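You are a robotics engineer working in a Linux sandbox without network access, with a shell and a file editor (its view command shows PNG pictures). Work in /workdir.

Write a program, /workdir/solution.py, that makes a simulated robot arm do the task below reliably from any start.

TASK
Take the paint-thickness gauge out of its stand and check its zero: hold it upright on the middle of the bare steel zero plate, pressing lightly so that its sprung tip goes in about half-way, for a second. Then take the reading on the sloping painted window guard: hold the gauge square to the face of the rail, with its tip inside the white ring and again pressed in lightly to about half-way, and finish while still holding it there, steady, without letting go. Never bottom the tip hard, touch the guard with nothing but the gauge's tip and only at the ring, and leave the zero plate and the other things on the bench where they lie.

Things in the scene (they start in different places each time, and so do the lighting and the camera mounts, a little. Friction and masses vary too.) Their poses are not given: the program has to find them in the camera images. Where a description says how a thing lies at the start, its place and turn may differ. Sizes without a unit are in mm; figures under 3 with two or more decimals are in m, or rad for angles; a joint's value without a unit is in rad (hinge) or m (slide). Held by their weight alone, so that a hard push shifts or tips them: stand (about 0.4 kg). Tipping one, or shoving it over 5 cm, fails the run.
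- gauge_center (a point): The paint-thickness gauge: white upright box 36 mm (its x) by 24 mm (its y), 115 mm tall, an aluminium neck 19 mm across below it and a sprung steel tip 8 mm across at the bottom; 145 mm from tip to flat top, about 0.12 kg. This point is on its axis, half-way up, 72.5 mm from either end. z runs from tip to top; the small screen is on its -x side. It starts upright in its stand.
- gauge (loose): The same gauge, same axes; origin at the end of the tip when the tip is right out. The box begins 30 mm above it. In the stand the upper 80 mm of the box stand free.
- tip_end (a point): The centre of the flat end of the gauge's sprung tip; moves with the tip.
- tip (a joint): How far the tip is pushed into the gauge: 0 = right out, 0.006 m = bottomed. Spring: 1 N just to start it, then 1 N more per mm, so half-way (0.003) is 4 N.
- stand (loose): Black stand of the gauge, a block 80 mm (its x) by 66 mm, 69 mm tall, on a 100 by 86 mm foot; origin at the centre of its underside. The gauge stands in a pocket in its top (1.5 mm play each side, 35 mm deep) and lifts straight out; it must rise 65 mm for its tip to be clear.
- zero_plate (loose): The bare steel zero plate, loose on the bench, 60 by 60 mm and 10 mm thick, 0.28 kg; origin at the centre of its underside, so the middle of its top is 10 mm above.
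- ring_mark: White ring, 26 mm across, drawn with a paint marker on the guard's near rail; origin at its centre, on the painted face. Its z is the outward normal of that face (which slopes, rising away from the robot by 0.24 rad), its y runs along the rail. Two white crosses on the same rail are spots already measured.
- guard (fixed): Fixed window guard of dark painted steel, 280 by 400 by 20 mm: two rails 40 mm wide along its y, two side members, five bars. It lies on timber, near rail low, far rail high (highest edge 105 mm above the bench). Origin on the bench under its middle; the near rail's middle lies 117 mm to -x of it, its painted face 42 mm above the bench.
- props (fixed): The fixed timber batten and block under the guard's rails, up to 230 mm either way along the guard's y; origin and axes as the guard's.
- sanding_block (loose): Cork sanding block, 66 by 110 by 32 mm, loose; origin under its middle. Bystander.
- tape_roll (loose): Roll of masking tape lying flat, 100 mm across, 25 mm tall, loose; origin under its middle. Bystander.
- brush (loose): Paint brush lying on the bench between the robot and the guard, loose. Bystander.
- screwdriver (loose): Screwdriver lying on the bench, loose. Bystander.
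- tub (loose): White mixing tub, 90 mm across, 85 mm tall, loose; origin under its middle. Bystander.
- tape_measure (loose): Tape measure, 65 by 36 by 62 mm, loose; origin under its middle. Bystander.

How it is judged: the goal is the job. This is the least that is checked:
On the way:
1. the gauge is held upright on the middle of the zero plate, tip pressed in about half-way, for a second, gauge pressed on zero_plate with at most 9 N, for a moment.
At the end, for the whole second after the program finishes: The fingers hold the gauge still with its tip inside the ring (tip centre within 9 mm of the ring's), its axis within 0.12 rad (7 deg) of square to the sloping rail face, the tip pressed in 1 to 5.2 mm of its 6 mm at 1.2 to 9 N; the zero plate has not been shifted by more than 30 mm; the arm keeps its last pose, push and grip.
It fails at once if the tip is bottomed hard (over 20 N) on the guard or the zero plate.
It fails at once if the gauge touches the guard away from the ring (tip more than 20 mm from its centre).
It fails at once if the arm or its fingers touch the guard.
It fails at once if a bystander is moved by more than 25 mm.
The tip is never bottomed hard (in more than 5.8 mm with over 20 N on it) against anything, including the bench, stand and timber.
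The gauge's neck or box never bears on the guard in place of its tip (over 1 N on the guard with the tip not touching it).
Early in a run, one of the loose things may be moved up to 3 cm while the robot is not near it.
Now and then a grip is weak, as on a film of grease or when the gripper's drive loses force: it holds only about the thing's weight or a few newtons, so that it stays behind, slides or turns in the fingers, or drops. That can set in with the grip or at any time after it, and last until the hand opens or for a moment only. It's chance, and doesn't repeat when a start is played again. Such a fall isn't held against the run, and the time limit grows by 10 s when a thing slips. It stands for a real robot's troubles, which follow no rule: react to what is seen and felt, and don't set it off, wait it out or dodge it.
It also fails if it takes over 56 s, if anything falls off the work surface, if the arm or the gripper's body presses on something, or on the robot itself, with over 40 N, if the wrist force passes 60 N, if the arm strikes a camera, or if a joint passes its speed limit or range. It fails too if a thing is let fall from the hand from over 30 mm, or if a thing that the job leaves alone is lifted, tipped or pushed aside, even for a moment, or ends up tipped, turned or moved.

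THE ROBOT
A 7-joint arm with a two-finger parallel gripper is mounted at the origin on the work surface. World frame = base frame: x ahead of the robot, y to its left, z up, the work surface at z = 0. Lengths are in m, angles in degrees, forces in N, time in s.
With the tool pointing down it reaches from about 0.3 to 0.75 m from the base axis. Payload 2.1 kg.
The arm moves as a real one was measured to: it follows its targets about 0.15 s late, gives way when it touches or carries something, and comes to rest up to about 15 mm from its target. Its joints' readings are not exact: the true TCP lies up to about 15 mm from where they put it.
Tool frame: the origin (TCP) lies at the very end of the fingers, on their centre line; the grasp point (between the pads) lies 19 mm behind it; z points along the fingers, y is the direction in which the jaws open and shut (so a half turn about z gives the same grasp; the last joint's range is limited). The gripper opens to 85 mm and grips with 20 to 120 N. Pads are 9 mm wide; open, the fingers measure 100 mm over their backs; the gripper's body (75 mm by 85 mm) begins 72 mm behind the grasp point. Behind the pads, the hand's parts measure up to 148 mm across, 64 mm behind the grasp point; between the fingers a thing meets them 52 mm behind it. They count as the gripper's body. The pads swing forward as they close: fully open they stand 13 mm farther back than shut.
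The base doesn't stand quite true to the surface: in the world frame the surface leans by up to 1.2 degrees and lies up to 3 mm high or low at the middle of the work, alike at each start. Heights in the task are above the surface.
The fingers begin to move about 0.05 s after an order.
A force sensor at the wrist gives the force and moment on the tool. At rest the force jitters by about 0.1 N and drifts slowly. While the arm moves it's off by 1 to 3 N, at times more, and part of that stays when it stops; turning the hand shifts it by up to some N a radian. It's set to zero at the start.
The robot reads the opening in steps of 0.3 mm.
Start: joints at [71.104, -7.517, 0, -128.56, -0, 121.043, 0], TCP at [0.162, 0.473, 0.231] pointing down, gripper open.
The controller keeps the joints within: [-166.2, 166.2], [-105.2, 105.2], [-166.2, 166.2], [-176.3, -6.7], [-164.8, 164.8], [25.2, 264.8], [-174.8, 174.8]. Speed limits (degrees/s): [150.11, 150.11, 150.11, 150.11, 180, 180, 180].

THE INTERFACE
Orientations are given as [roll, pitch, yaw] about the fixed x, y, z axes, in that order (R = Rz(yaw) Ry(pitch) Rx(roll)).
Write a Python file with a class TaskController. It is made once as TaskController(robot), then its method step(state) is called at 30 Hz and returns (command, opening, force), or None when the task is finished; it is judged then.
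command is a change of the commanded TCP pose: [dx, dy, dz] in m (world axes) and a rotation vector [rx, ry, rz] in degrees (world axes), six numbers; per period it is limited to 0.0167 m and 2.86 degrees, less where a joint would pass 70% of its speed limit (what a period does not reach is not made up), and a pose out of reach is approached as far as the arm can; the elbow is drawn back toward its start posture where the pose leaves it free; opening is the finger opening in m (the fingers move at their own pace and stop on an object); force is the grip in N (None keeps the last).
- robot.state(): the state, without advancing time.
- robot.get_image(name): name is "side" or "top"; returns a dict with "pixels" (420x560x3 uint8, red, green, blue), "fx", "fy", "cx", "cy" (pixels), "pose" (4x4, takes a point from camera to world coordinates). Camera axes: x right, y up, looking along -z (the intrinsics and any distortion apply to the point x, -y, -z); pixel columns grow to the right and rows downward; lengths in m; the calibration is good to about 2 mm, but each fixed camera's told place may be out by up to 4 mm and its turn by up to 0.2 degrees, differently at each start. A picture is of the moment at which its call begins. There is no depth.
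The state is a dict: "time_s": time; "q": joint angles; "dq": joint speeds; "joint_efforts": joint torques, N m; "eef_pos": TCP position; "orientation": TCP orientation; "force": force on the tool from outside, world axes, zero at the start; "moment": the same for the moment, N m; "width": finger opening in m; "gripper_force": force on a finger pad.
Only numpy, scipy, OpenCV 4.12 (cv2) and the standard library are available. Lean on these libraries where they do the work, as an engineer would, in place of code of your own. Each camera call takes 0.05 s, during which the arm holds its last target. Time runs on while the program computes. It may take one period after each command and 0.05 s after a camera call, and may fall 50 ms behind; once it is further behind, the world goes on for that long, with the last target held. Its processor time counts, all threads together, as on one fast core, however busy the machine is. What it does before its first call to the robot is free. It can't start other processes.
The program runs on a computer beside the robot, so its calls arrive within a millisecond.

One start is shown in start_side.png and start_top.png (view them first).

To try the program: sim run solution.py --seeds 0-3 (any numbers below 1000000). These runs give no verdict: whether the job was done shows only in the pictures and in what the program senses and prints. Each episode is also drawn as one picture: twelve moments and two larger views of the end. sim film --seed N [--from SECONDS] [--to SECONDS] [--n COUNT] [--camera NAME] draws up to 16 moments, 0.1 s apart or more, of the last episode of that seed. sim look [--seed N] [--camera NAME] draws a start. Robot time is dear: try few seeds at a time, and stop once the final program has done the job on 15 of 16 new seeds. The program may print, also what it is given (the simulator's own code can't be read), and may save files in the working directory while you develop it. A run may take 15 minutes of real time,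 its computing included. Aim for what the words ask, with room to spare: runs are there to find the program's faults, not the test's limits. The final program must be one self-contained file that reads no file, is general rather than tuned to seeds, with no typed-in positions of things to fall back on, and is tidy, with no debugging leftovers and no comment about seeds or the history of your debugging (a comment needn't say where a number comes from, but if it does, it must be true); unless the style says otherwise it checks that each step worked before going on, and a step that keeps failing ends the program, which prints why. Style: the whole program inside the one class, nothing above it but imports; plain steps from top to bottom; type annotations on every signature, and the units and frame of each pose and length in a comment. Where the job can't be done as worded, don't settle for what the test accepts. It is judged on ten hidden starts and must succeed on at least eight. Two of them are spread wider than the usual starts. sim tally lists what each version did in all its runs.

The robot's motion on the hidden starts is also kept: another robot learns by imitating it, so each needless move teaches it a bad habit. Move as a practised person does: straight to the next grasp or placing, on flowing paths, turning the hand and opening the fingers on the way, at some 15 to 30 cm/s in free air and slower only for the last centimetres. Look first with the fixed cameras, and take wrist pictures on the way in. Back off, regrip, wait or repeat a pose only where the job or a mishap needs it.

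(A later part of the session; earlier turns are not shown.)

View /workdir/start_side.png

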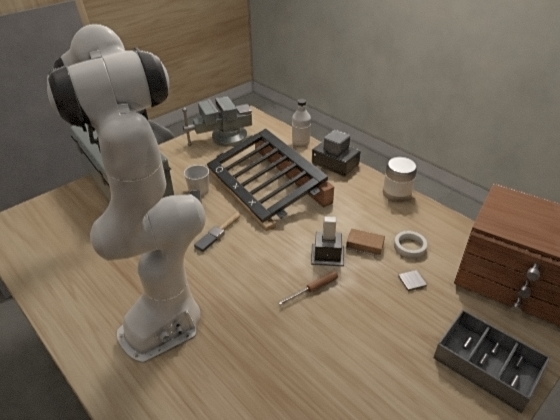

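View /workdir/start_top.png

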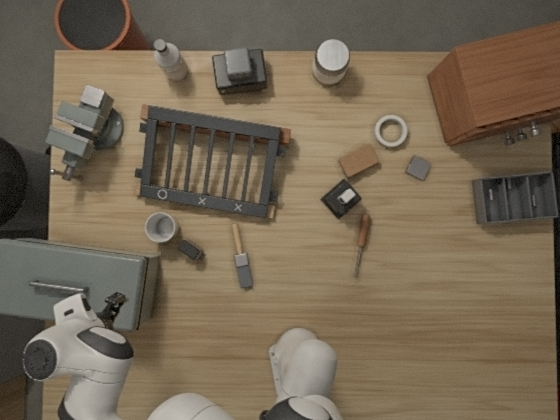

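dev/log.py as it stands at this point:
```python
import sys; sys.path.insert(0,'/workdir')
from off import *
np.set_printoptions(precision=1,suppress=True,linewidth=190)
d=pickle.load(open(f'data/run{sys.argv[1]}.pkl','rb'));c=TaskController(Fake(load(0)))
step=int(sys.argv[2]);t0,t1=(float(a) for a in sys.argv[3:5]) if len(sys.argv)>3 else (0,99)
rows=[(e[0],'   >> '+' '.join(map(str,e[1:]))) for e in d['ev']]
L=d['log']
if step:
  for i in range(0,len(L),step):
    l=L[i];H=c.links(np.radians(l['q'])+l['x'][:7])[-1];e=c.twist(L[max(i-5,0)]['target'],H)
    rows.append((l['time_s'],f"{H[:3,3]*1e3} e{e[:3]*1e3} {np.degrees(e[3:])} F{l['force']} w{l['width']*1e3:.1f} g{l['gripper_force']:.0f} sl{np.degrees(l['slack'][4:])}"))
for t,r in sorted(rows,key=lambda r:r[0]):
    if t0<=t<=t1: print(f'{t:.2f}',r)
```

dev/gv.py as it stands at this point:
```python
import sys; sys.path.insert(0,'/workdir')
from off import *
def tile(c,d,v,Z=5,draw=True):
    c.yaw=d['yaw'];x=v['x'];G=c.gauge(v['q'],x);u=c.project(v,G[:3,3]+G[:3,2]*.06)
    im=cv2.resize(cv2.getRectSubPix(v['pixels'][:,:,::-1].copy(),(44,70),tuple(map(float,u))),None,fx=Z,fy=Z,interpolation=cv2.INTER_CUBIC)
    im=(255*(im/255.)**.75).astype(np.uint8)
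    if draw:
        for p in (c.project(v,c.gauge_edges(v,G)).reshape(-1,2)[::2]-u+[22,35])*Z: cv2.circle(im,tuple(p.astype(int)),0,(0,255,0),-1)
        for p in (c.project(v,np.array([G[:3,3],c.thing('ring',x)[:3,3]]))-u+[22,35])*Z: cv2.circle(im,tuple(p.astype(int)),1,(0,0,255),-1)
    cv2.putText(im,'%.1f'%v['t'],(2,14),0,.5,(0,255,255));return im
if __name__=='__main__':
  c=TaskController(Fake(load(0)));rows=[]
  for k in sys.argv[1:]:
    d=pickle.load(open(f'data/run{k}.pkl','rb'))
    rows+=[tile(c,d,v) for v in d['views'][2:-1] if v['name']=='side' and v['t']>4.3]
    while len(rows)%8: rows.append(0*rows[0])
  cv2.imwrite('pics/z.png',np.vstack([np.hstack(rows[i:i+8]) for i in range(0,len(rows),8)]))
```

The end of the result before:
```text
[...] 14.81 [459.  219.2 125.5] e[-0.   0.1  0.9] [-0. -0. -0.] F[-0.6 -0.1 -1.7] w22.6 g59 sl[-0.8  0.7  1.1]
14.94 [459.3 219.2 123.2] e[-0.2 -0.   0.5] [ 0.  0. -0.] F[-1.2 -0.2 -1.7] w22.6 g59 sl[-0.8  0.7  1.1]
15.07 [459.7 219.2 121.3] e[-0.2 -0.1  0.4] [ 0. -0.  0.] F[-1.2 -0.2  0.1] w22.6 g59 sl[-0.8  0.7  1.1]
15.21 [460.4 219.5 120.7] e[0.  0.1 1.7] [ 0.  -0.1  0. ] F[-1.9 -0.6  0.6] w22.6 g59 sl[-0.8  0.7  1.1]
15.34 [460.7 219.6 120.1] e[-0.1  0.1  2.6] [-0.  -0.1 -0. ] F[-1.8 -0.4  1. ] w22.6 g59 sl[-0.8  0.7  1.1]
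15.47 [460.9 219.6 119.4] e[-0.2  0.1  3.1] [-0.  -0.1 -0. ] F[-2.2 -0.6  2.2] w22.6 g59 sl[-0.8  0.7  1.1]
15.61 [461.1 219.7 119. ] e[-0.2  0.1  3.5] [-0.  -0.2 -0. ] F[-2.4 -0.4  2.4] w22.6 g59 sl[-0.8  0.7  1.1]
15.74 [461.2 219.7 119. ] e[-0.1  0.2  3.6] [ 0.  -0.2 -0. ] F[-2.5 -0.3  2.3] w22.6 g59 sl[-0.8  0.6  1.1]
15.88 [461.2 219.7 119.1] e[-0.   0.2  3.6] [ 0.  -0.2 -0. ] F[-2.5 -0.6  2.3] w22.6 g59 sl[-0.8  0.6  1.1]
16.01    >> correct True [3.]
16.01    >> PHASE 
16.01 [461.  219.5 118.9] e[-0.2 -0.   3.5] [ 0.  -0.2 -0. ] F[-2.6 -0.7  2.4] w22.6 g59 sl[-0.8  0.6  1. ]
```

```bash
cd /workdir; python3 dev/log.py 6 5 4.5 30 | grep -v 'rim\|flanks' | cut -c1-120; python3 dev/log.py 4 4 13 30| grep -v 'rim\|flanks'; python3 dev/gv.py 1 2 3 4 5 6
```

View /workdir/pics/z.png

```text
4.62 [ 572.7 -286.8   95.9] e[ 0.2 -0.   2.5] [ 0.1  0.1 -0. ] F[ 1.3  0.4 -0.2] w62.1 g0 sl[ 0.8  0.7 -1.1]
4.79 [ 574.  -285.5   90.2] e[1.5 1.3 1.2] [ 0.5 -0.3 -0.1] F[-0.1 -0.4 -0.4] w62.1 g0 sl[ 0.8  0.7 -1.1]
4.83    >> PHASE pick/settle
4.96 [ 575.  -284.4   87.1] e[2.5 2.4 0.7] [ 0.8 -0.6 -0.1] F[-0.1  0.2 -0.2] w62.1 g0 sl[ 0.1  0.7 -0.6]
5.12    >> fit side fit_flat.<lambda> 0.49 [-0.7 -0.4] 0.5
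5.12    >> PHASE pick
5.12 [ 574.1 -286.4   86.2] e[ 1.6  0.4 -0.2] [ 0.5 -0.5  0.4] F[1.1 0.2 0.4] w62.1 g0 sl[-0.6  0.7 -0.1]
5.34 [ 572.1 -288.8   85.2] e[-0.4 -2.  -1.2] [-0.2  0.1  0.7] F[ 0.6  0.1 -0.6] w48.0 g0 sl[-0.6  0.7 -0.1]
5.51 [ 572.2 -288.8   84.3] e[-0.3 -2.  -2.1] [-0.3  0.2  0.7] F[ 0.6 -0.2  0. ] w32.2 g0 sl[-0.6  0.7 -0.1]
5.67    >> correct True [-0.7 -3.  -2.5]
5.67    >> PHASE carry:plate/travel
5.67 [ 572.6 -289.2   83.9] e[ 0.1 -2.5 -2.6] [-0.3  0.1  0.7] F[ 0.2 -0.2  4.4] w22.6 g60 sl[-0.8 -0.   0.1]
5.84 [ 572.6 -289.3   83.8] e[ 0.1 -2.5 -3.6] [-0.4  0.2  0.6] F[ 0.8 -0.5  1.2] w22.6 g59 sl[-0.8 -0.7  1.1]
6.01 [ 573.  -289.2   85.1] e[ 0.5 -2.4 -9. ] [-0.5  0.2 -0.3] F[ 0.4 -0.3 -1.3] w24.0 g6 sl[-0.8 -0.7  1.1]
6.17 [ 574.9 -288.9   96.1] e[ 2.4 -2.1 -8.8] [-0.6 -0.3 -0.5] F[ 1.1 -1.  -0.9] w24.0 g6 sl[-0.8 -0.7  1.1]
6.34 [ 575.1 -288.6  115.5] e[ 2.6 -1.8 -6.6] [-0.4 -0.4 -0.5] F[ 0.6 -0.7 -2.1] w22.6 g62 sl[-0.8 -0.7  1.1]
6.51 [ 575.4 -288.4  140.8] e[ 2.9 -1.7 -7.2] [-0.4 -0.5 -0.4] F[ 2.  -1.3 -2.9] w22.6 g62 sl[-0.8 -0.7  0.4]
6.67 [ 573.5 -289.8  173.4] e[ 4.5 -1.6 -7.3] [-0.4 -0.5 -0.1] F[3.1 0.9 0.1] w22.6 g62 sl[-0.8  0.7 -1.1]
6.84 [ 553.6 -305.7  197.1] e[14.3 -5.9  0.2] [-0.9 -0.5 -0. ] F[ 2.5 -0.3 -1.5] w22.6 g63 sl[-0.8  0.7 -1.1]
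7.01 [ 514.8 -323.6  198.7] e[ 10.2 -10.2  -0.4] [-0.3  0.3 -0.2] F[ 1.5 -0.5 -1.1] w22.6 g63 sl[-0.8  0.7 -1.1]
7.17 [ 475.7 -333.7  193.8] e[ 5.6 -6.9 -2.4] [ 0.5  1.3 -0.2] F[-2.2  1.1 -0.2] w22.6 g63 sl[-0.8  0.7 -1.1]
7.34 [ 442.7 -344.1  185.1] e[ 4.2 -4.9 -1.2] [ 0.7  1.4 -0.1] F[-1.1 -0.2  0.5] w22.6 g63 sl[ 0.1  0.7 -1.1]
7.41    >> fit side fit_flat.<lambda> 0.49 [-0.9 -0.3] 0.4
7.41    >> fit side sight_gauge.<lambda> 0.38 [-2.3 -7.8] 1.2
7.56 [ 418.4 -347.8  158.1] e[-3.4 -2.  -4.7] [ 0.6  1.2 -0.1] F[-1.  -0.3 -1.5] w22.6 g63 sl[ 0.8  0.7 -1.1]
7.74    >> fit side fit_flat.<lambda> 0.47 [-1.  -0.4] 0.6
7.74    >> fit side sight_gauge.<lambda> 0.32 [-0.5 -6.3] 0.9
7.83 [ 420.5 -340.5  128.3] e[-1.7  4.7 -5.4] [0.2 0.6 0.2] F[ 0.5 -0.2 -2.2] w22.6 g63 sl[ 0.8  0.7 -1.1]
7.99    >> fit side fit_flat.<lambda> 0.45 [-1.  -0.5] 0.4
7.99    >> fit side sight_gauge.<lambda> 0.3 [-0.1 -6.6] 0.2
7.99 [ 421.7 -343.1  115. ] e[-0.6  2.2  1.3] [-0.   0.4  0. ] F[ 1.2 -0.  -1.9] w22.6 g63 sl[ 0.8  0.7 -1.1]
8.21 [ 422.5 -346.3  106.9] e[ 0.1 -1.1 -0.2] [-0.1  0.1 -0.1] F[-0.2  0.   1.7] w22.6 g63 sl[ 0.8  0.7 -1.1]
8.34    >> PHASE press:plate
8.38 [ 423.  -346.5  106.3] e[ 0.5 -1.4  4.6] [-0.1 -0.1 -0.1] F[-0.1 -0.6  1.8] w22.6 g63 sl[ 0.8  0.7 -1.1]
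8.54 [ 422.9 -346.3  104.4] e[ 0.3 -1.3  4.8] [-0.1 -0.2 -0.1] F[-0.3  0.1  4.1] w22.6 g63 sl[ 0.8  0.7 -1.1]
8.71 [ 422.9 -346.3  102.6] e[ 0.4 -1.3  5.2] [-0.1 -0.3 -0.1] F[-0.7 -0.4  7.8] w22.6 g64 sl[ 0.8  0.6 -1.1]
8.88 [ 422.9 -346.4  102.5] e[ 0.4 -1.4  5.7] [-0.1 -0.4 -0.1] F[-1.5 -0.1  9.7] w22.6 g64 sl[ 0.5 -0.7 -0.9]
9.04 [ 422.8 -346.4  102.4] e[ 0.3 -1.4  3.5] [ 0.  -0.4 -0.1] F[-1.6 -0.5 10.5] w22.6 g64 sl[ 0.1 -0.7 -0.6]
9.21 [ 422.8 -346.5  102.4] e[ 0.3 -1.5  1.3] [ 0.  -0.4 -0.2] F[-1.5 -0.6  9.8] w22.6 g64 sl[-0.2 -0.7 -0.4]
9.38 [ 422.8 -346.5  102.6] e[ 0.3 -1.5 -0.9] [ 0.1 -0.5 -0.2] F[-1.1 -0.7  7.6] w22.6 g64 sl[-0.5 -0.7 -0.1]
9.54 [ 423.2 -346.4  102.7] e[ 0.6 -1.4 -3.2] [ 0.1 -0.5 -0.1] F[-1.1 -1.1  5.9] w22.6 g64 sl[-0.7 -0.7 -0. ]
9.71 [ 423.4 -346.3  102.9] e[ 0.8 -1.3 -3.8] [ 0.  -0.5 -0. ] F[-0.8 -0.4  5.8] w22.6 g64 sl[-0.7 -0.7 -0. ]
9.88 [ 423.4 -346.3  102.9] e[ 0.9 -1.3 -4. ] [ 0.  -0.5  0.1] F[-1.1 -0.3  5.6] w22.6 g64 sl[-0.7 -0.7 -0. ]
10.04 [ 423.4 -346.3  102.9] e[ 0.8 -1.3 -4. ] [ 0.1 -0.5  0.1] F[-1.  -0.5  5.8] w22.6 g64 sl[-0.7 -0.6 -0. ]
10.21 [ 423.4 -346.3  103. ] e[ 0.9 -1.3 -3.8] [ 0.1 -0.5  0.1] F[-0.9 -0.6  5.5] w22.6 g64 sl[-0.7 -0.5 -0. ]
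10.38 [ 423.5 -346.3  103.1] e[ 0.9 -1.3 -3.6] [ 0.1 -0.5  0.2] F[-1.  -0.6  5.3] w22.6 g64 sl[-0.6 -0.3 -0. ]
10.54 [ 423.7 -346.3  103.2] e[ 1.2 -1.3 -3.2] [ 0.1 -0.6  0.2] F[-0.8 -0.1  5.4] w22.6 g64 sl[-0.6 -0.  -0.1]
10.71 [ 424.  -346.3  103.3] e[ 1.5 -1.3 -2.8] [ 0.1 -0.6  0.2] F[-1.  -0.1  5.3] w22.6 g64 sl[-0.5  0.4 -0.1]
10.88 [ 424.5 -346.3  103.6] e[ 2.  -1.3 -1.9] [ 0.1 -0.7  0.2] F[-1.  -0.1  4.8] w22.6 g64 sl[-0.5  0.7 -0.2]
11.04 [ 424.9 -346.4  103.8] e[ 2.3 -1.3 -1. ] [ 0.1 -0.7  0.2] F[-0.8 -0.2  5.1] w22.6 g63 sl[-0.4  0.7 -0.2]
11.21 [ 424.8 -346.4  103.8] e[ 2.3 -1.4 -0.2] [ 0.2 -0.7  0.2] F[-0.7 -0.6  4.6] w22.6 g63 sl[-0.3  0.7 -0.3]
11.38 [ 424.8 -346.4  103.8] e[ 2.2 -1.4  0.7] [ 0.2 -0.8  0.2] F[-0.8 -0.5  4.5] w22.6 g63 sl[-0.2  0.7 -0.4]
11.54 [ 424.8 -346.4  103.8] e[ 2.2 -1.4  1.8] [ 0.2 -0.8  0.2] F[-0.8 -1.   4.6] w22.6 g63 sl[-0.1  0.7 -0.4]
11.71 [ 424.8 -346.4  103.8] e[ 2.3 -1.4  2.8] [ 0.2 -0.8  0.2] F[-0.7 -0.9  4.7] w22.6 g63 sl[-0.1  0.7 -0.5]
11.88 [ 424.9 -346.3  103.7] e[ 2.3 -1.3  3.6] [ 0.3 -0.8  0.2] F[-0.5 -1.3  4.7] w22.6 g63 sl[ 0.   0.7 -0.5]
12.04 [ 425.  -346.2  103.7] e[ 2.4 -1.2  4.7] [ 0.3 -0.9  0.2] F[-0.7 -0.9  4.7] w22.6 g63 sl[ 0.1  0.7 -0.6]
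12.21 [ 424.9 -346.2  103.4] e[ 2.4 -1.2  5.3] [ 0.3 -0.9  0.1] F[-0.4 -1.2  5.1] w22.6 g63 sl[ 0.1  0.7 -0.6]
12.38 [ 424.9 -346.2  103. ] e[ 2.3 -1.2  5.7] [ 0.3 -0.9  0.1] F[-0.8 -1.2  5.4] w22.6 g63 sl[ 0.2  0.7 -0.7]
12.54 [ 424.9 -346.2  102.8] e[ 2.3 -1.2  5.9] [ 0.3 -1.   0.1] F[-0.7 -1.2  5.3] w22.6 g64 sl[ 0.2  0.7 -0.7]
12.71 [ 424.9 -346.2  102.7] e[ 2.4 -1.2  6.1] [ 0.3 -1.   0.1] F[-1.2 -1.1  5.5] w22.6 g64 sl[ 0.2  0.7 -0.7]
12.88 [ 425.  -346.1  102.6] e[ 2.4 -1.1  6.2] [ 0.3 -1.   0.1] F[-1.  -1.   5.9] w22.6 g64 sl[ 0.2  0.6 -0.7]
13.04 [ 425.  -346.1  102.6] e[ 2.4 -1.1  6.2] [ 0.3 -1.   0.1] F[-1.1 -1.   6. ] w22.6 g64 sl[ 0.2  0.6 -0.7]
13.21 [ 424.9 -346.1  102.6] e[ 2.4 -1.1  6. ] [ 0.3 -1.   0.1] F[-0.9 -1.2  6. ] w22.6 g64 sl[ 0.2  0.3 -0.7]
13.34    >> correct False [15.]
13.34    >> PHASE carry:ring/travel
13.38 [ 424.9 -346.1  102.6] e[ 2.4 -1.1  5.7] [ 0.3 -1.   0.1] F[-1.  -1.2  6.5] w22.6 g64 sl[-0.4 -0.7 -0.1]
13.54 [ 424.7 -346.1  102.4] e[ 2.2 -1.1  3.2] [ 0.2 -0.9  0.4] F[-0.3 -0.1  9.1] w22.6 g64 sl[-0.8 -0.7  1.1]
13.71 [ 425.2 -345.7  102.7] e[ 2.6 -0.7 -3.9] [-0.1 -0.6  0. ] F[0.  0.3 5.4] w22.6 g64 sl[-0.8 -0.7  1.1]
13.88 [ 425.4 -345.8  107.4] e[  2.9  -0.8 -11.1] [-0.2 -0.5 -0.2] F[ 0.2 -0.8  0.7] w22.6 g63 sl[-0.8 -0.7  1.1]
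14.04 [ 425.3 -345.7  121.5] e[  2.7  -0.7 -16. ] [-0.  -0.2 -0.2] F[ 0.6  0.4 -3.7] w22.6 g63 sl[-0.8 -0.7  1.1]
14.21 [ 426.9 -346.1  150.9] e[  4.4  -1.  -16. ] [-0.  -0.3 -0.2] F[ 0.3 -0.3 -1.3] w22.6 g63 sl[-0.8 -0.7  1.1]
14.38 [ 431.  -323.4  179.7] e[ 4.4 -9.9 -7.7] [ 0.3 -0.  -0. ] F[ 0.9 -3.2 -1.5] w22.6 g63 sl[0.3 0.7 1.1]
14.54 [ 442.7 -275.5  190.7] e[10.2 -6.4 -5.6] [0.1 0.3 0.3] F[ 0.3 -1.   0.7] w22.6 g63 sl[0.8 0.7 1.1]
14.71 [ 448.  -224.8  195.4] e[ 9.4 -2.3 -6.5] [0.4 1.  0.4] F[ 1.6  1.5 -0.4] w22.6 g63 sl[0.8 0.7 1.1]
14.88 [ 450.7 -176.7  200.3] e[ 5.9 -1.7 -5.7] [0.6 1.6 0.5] F[ 0.5 -0.9 -1.8] w22.6 g63 sl[0.8 0.7 1.1]
15.04 [ 456.  -127.7  203.9] e[ 4.9 -0.3 -5. ] [0.6 1.8 0.7] F[ 0.9  2.9 -1.3] w22.6 g63 sl[0.8 0.7 1.1]
15.21 [461.3 -78.9 206. ] e[ 3.9  0.7 -5.1] [0.5 1.8 0.8] F[-1.4 -1.  -1.9] w22.6 g63 sl[0.8 0.7 1.1]
15.38 [466.5 -30.8 207.9] e[ 2.8  1.1 -4.9] [0.3 1.7 0.9] F[ 1.4  0.7 -2.1] w22.6 g63 sl[0.8 0.7 1.1]
15.54 [471.7  17.2 209.5] e[ 1.6  1.3 -4.5] [0.2 1.6 0.9] F[-1.1  1.1 -2.8] w22.6 g63 sl[0.8 0.7 1.1]
15.71 [476.1  65.2 210.9] e[-0.5  1.8 -3.6] [0.3 1.3 0.7] F[ 1.3 -0.3 -4. ] w22.6 g63 sl[0.  0.7 1.1]
15.88 [477.  110.9 212.4] e[-6.3  0.5 -1.6] [0.3 0.8 0.7] F[ 0.7 -1.1 -2.3] w22.6 g63 sl[-0.8  0.7  1.1]
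16.04 [480.5 152.6 213.6] e[-9.7 -3.9  1.6] [-0.5  0.2  0.9] F[-0.4  0.5 -0.9] w22.6 g63 sl[-0.8  0.7  1.1]
16.21 [486.6 193.9 210.4] e[-10.7  -5.3   3. ] [-0.7 -0.1  0.9] F[ 0.4 -0.4 -1.4] w22.6 g63 sl[-0.8  0.7  1.1]
16.31    >> fit side sight_gauge.<lambda> 0.43 [-2.1 -7.8] 3.2
16.43 [496.5 233.  196. ] e[-8.2 -0.1 -0.8] [-0.8 -0.2  0.5] F[ 1.   1.5 -1.1] w22.6 g63 sl[-0.8  0.7  1.1]
16.64    >> fit side sight_gauge.<lambda> 0.4 [-1.9 -6.8] 4.8
16.64 [506.9 232.4 165.1] e[-6.  -5.6 -1.7] [-0.5  0.6 -0.1] F[-0.5 -0.2 -0.4] w22.6 g63 sl[-0.8  0.7  1.1]
16.86 [514.4 233.8 143.4] e[-2.7 -3.5 -4.7] [-0.1  0.6 -0.1] F[ 0.4 -0.7 -1.8] w22.6 g63 sl[-0.8  0.7  1.1]
16.89    >> fit side sight_gauge.<lambda> 0.41 [-3.6 -1.4] 3.4
17.07 [518.8 238.6 137.9] e[-0.6  1.6  0.1] [-0.   0.2 -0.1] F[-1.  -0.3  2.7] w22.6 g63 sl[-0.8  0.7  1.1]
17.24    >> PHASE press:ring
17.24 [521.1 238.4 137.4] e[0.1 1.5 5.7] [-0.1 -0.2 -0.1] F[-1.4  0.2  3.6] w22.6 g63 sl[-0.8  0.7  1.1]
17.41 [522.3 238.1 135.3] e[0.8 1.3 5.9] [-0.1 -0.3 -0.1] F[-5.9 -0.5 11.5] w22.6 g64 sl[-0.2  0.3  0.6]
17.57 [522.8 238.3 135.3] e[1.1 1.5 6.4] [-0.2 -0.4 -0.1] F[-6.6 -0.7 13.8] w22.6 g64 sl[ 0.8 -0.7 -1. ]
17.74 [522.8 238.5 135.4] e[1.7 1.6 4.2] [-0.3 -0.5 -0. ] F[-6.6 -0.7 13.1] w22.6 g65 sl[ 0.8 -0.7 -1.1]
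17.91 [522.7 238.5 135.5] e[2.1 1.6 2. ] [-0.3 -0.4 -0.1] F[-5.6 -0.8 11.3] w22.6 g64 sl[ 0.8 -0.7 -1.1]
18.07 [522.6 238.4 135.6] e[ 2.6  1.5 -0.1] [-0.2 -0.3 -0.1] F[-4.2 -0.6  8.8] w22.6 g64 sl[ 0.8 -0.7 -1.1]
18.24 [522.6 238.4 135.7] e[ 3.1  1.4 -2.3] [-0.1 -0.3 -0.1] F[-3.5 -0.4  6.8] w22.6 g64 sl[ 0.8 -0.7 -1.1]
18.41 [522.5 238.3 135.7] e[ 3.4  1.3 -3.7] [-0.1 -0.2 -0. ] F[-2.6 -0.4  5.8] w22.6 g64 sl[ 0.6 -0.5 -0.9]
18.57 [522.6 238.4 135.8] e[ 3.4  1.4 -3.5] [-0.2 -0.2 -0. ] F[-2.8 -0.5  5.9] w22.6 g64 sl[ 0.   0.1 -0.5]
18.74 [522.8 238.7 135.9] e[ 3.4  1.6 -2.5] [-0.2 -0.3  0. ] F[-2.9 -0.5  5.4] w22.6 g64 sl[-0.6  0.6 -0.1]
18.91 [523.5 239.  136.4] e[ 3.9  2.  -1.2] [-0.3 -0.4  0.1] F[-2.8 -0.2  5.3] w22.6 g64 sl[-0.8  0.7  0.5]
19.07 [523.7 239.1 136.4] e[ 3.8  2.1 -0.1] [-0.4 -0.4  0.1] F[-2.7  0.2  5. ] w22.6 g64 sl[-0.8  0.7  1.1]
19.24 [524.  239.  136.4] e[3.8 2.  1.3] [-0.4 -0.5  0.1] F[-2.5  0.7  5.1] w22.6 g64 sl[-0.8  0.7  1.1]
19.41 [524.4 238.8 136.5] e[3.9 1.8 2.6] [-0.5 -0.6  0.1] F[-2.6  0.4  5.4] w22.6 g64 sl[-0.8  0.7  1.1]
19.57 [524.7 238.6 136.4] e[3.9 1.7 3.8] [-0.5 -0.7  0.1] F[-2.3  0.5  5.3] w22.6 g64 sl[-0.8  0.7  1.1]
19.74 [524.9 238.5 136.4] e[3.9 1.6 5. ] [-0.5 -0.7  0.1] F[-2.4  0.7  5.4] w22.6 g64 sl[-0.8  0.7  1.1]
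19.91 [525.2 238.3 136.4] e[3.9 1.5 6.1] [-0.6 -0.8  0.1] F[-2.5  0.6  6.1] w22.6 g64 sl[-0.8  0.7  1.1]
20.07 [525.3 238.4 136.4] e[3.7 1.5 7.1] [-0.6 -0.8  0.1] F[-3.6  0.3  7.2] w22.6 g64 sl[-0.8  0.6  1. ]
20.24 [525.3 238.4 136.3] e[3.7 1.6 7.1] [-0.7 -0.8  0.2] F[-3.9  0.7  7.8] w22.6 g64 sl[-0.2 -0.1  0.6]
20.41 [525.2 238.3 136.2] e[3.8 1.5 5.9] [-0.6 -0.8 -0. ] F[-3.7  0.6  9.5] w22.6 g64 sl[ 0.8 -0.7 -0.1]
20.57 [525.1 238.  136.1] e[4.2 1.1 3.9] [-0.2 -0.6 -0.6] F[-2.5  0.1 10.5] w22.6 g64 sl[ 0.8 -0.7 -0.9]
20.74 [525.1 238.  136.2] e[4.8 1.  1.8] [-0.2 -0.5 -0.3] F[-1.8 -0.7  8.6] w22.6 g64 sl[ 0.8 -0.7 -1.1]
20.91 [525.1 237.9 136.3] e[ 5.3  0.9 -0.3] [-0.2 -0.5 -0.1] F[-1.4 -0.5  7.3] w22.6 g64 sl[ 0.8 -0.7 -1.1]
21.07 [525.1 237.9 136.4] e[ 5.5  0.9 -1.2] [-0.2 -0.4 -0. ] F[-1.1 -0.5  6.5] w22.6 g64 sl[ 0.8 -0.6 -1.1]
21.24 [525.1 238.  136.4] e[ 5.5  0.9 -1.2] [-0.2 -0.4 -0. ] F[-0.7 -0.2  6.6] w22.6 g64 sl[ 0.7 -0.4 -1. ]
21.41 [525.1 238.  136.4] e[ 5.5  1.  -0.9] [-0.3 -0.5 -0. ] F[-0.9 -0.3  6.5] w22.6 g64 sl[ 0.5 -0.2 -0.9]
21.44    >> correct False [18.6]
21.44    >> PHASE 
13.00 [484.5 318.7 213.6] e[-10.5  -6.1   0.2] [ 0.3  0.1 -0.4] F[-0.9 -0.6 -1.6] w22.6 g58 sl[-0.8 -0.7  1.1]
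13.13 [482.4 355.1 210.1] e[-10.4  -6.3  -1.9] [ 0.7 -0.  -0.2] F[ 0.   0.9 -0.7] w22.6 g58 sl[-0.8 -0.7  1.1]
13.27 [481.  389.3 207.1] e[-10.3  -6.2  -1.6] [ 0.8 -0.1  0.1] F[ 0.3  3.3 -1.2] w22.6 g58 sl[-0.8 -0.7  1.1]
13.37    >> fit side sight_gauge.<lambda> 0.4 [1.6 0.3] 1.1
13.45 [481.6 427.7 197.5] e[-9.5  3.6 -4. ] [ 1.  -0.1  0.5] F[-1.6  1.8 -0.2] w22.6 g58 sl[-0.8  0.7  1.1]
13.63 [491.5 429.3 173.5] e[ -3.3  -4.1 -10. ] [ 0.   0.6 -0.2] F[-0.4 -1.3 -1.5] w22.6 g58 sl[-0.8  0.7  1.1]
13.70    >> fit side sight_gauge.<lambda> 0.37 [0.  0.5] 3.1
13.82 [499.  426.1 151.2] e[-1.5 -6.2 -5.6] [-0.3  0.9 -0.3] F[ 0.1 -1.1 -2.5] w22.6 g58 sl[-0.8  0.7  1.1]
13.95    >> fit side sight_gauge.<lambda> 0.36 [ 1.7 -3.5] 3.5
13.95 [500.5 428.5 144. ] e[-2.4 -3.2 -1.1] [-0.3  0.6 -0.1] F[-0.5  0.2 -1.2] w22.6 g58 sl[-0.8  0.7  1.1]
14.13 [502.4 431.2 139.6] e[-1.7 -0.3 -0.1] [-0.2  0.2 -0. ] F[-0.   0.2 -0.7] w22.6 g58 sl[-0.8  0.7  1.1]
14.27 [504.5 431.4 137.2] e[-0.8  0.3  2.5] [-0.1 -0.1  0. ] F[-0.7  0.4 -1.2] w22.6 g58 sl[-0.8  0.7  1.1]
14.30    >> PHASE press:ring
14.40 [506.6 430.9 134. ] e[ 0.8 -0.1  1.6] [-0.1 -0.3 -0. ] F[ 0.1 -0.7 -1.8] w22.6 g58 sl[-0.8  0.7  1.1]
14.53 [508.  430.6 131.7] e[ 1.9 -0.3  0.7] [-0.2 -0.5 -0. ] F[-0.7 -0.3 -2. ] w22.6 g58 sl[-0.8  0.7  1.1]
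14.67 [508.9 430.4 130. ] e[ 2.4 -0.5  0.9] [-0.4 -0.7  0. ] F[ 0.1  0.5 -0.5] w22.6 g58 sl[-0.8  0.7  1.1]
14.80 [509.7 430.4 129.2] e[ 2.7 -0.4  1.8] [-0.4 -0.8  0.1] F[-1.1 -0.1  0.2] w22.6 g59 sl[-0.8  0.7  1.1]
14.93 [509.9 430.4 128.8] e[ 2.4 -0.3  3.2] [-0.4 -0.9 -0.1] F[-1.3 -0.1  0.5] w22.6 g59 sl[-0.8  0.7  1.1]
15.07 [510.1 430.4 127.9] e[ 2.3 -0.3  3.9] [-0.4 -0.9 -0.3] F[-1.7 -0.2  2. ] w22.6 g59 sl[-0.8  0.7  1.1]
15.20 [510.2 430.4 127.3] e[ 2.2 -0.2  4.4] [-0.4 -0.9 -0.4] F[-1.7  0.1  2. ] w22.6 g59 sl[-0.8  0.7  1.1]
15.33 [510.3 430.4 127. ] e[ 2.1 -0.1  4.5] [-0.4 -0.9 -0.6] F[-2.1 -0.1  2.7] w22.6 g59 sl[-0.8  0.7  1.1]
15.47 [510.3 430.5 126.8] e[ 2.1 -0.1  4.4] [-0.4 -1.  -0.8] F[-1.8 -0.4  2.9] w22.6 g59 sl[-0.8  0.5  1.1]
15.60 [510.3 430.5 126.6] e[ 2.1 -0.1  4. ] [-0.4 -0.9 -0.9] F[-1.9 -0.2  3. ] w22.6 g59 sl[-0.7  0.3  1. ]
15.67    >> correct True [6.3]
15.67    >> PHASE
```

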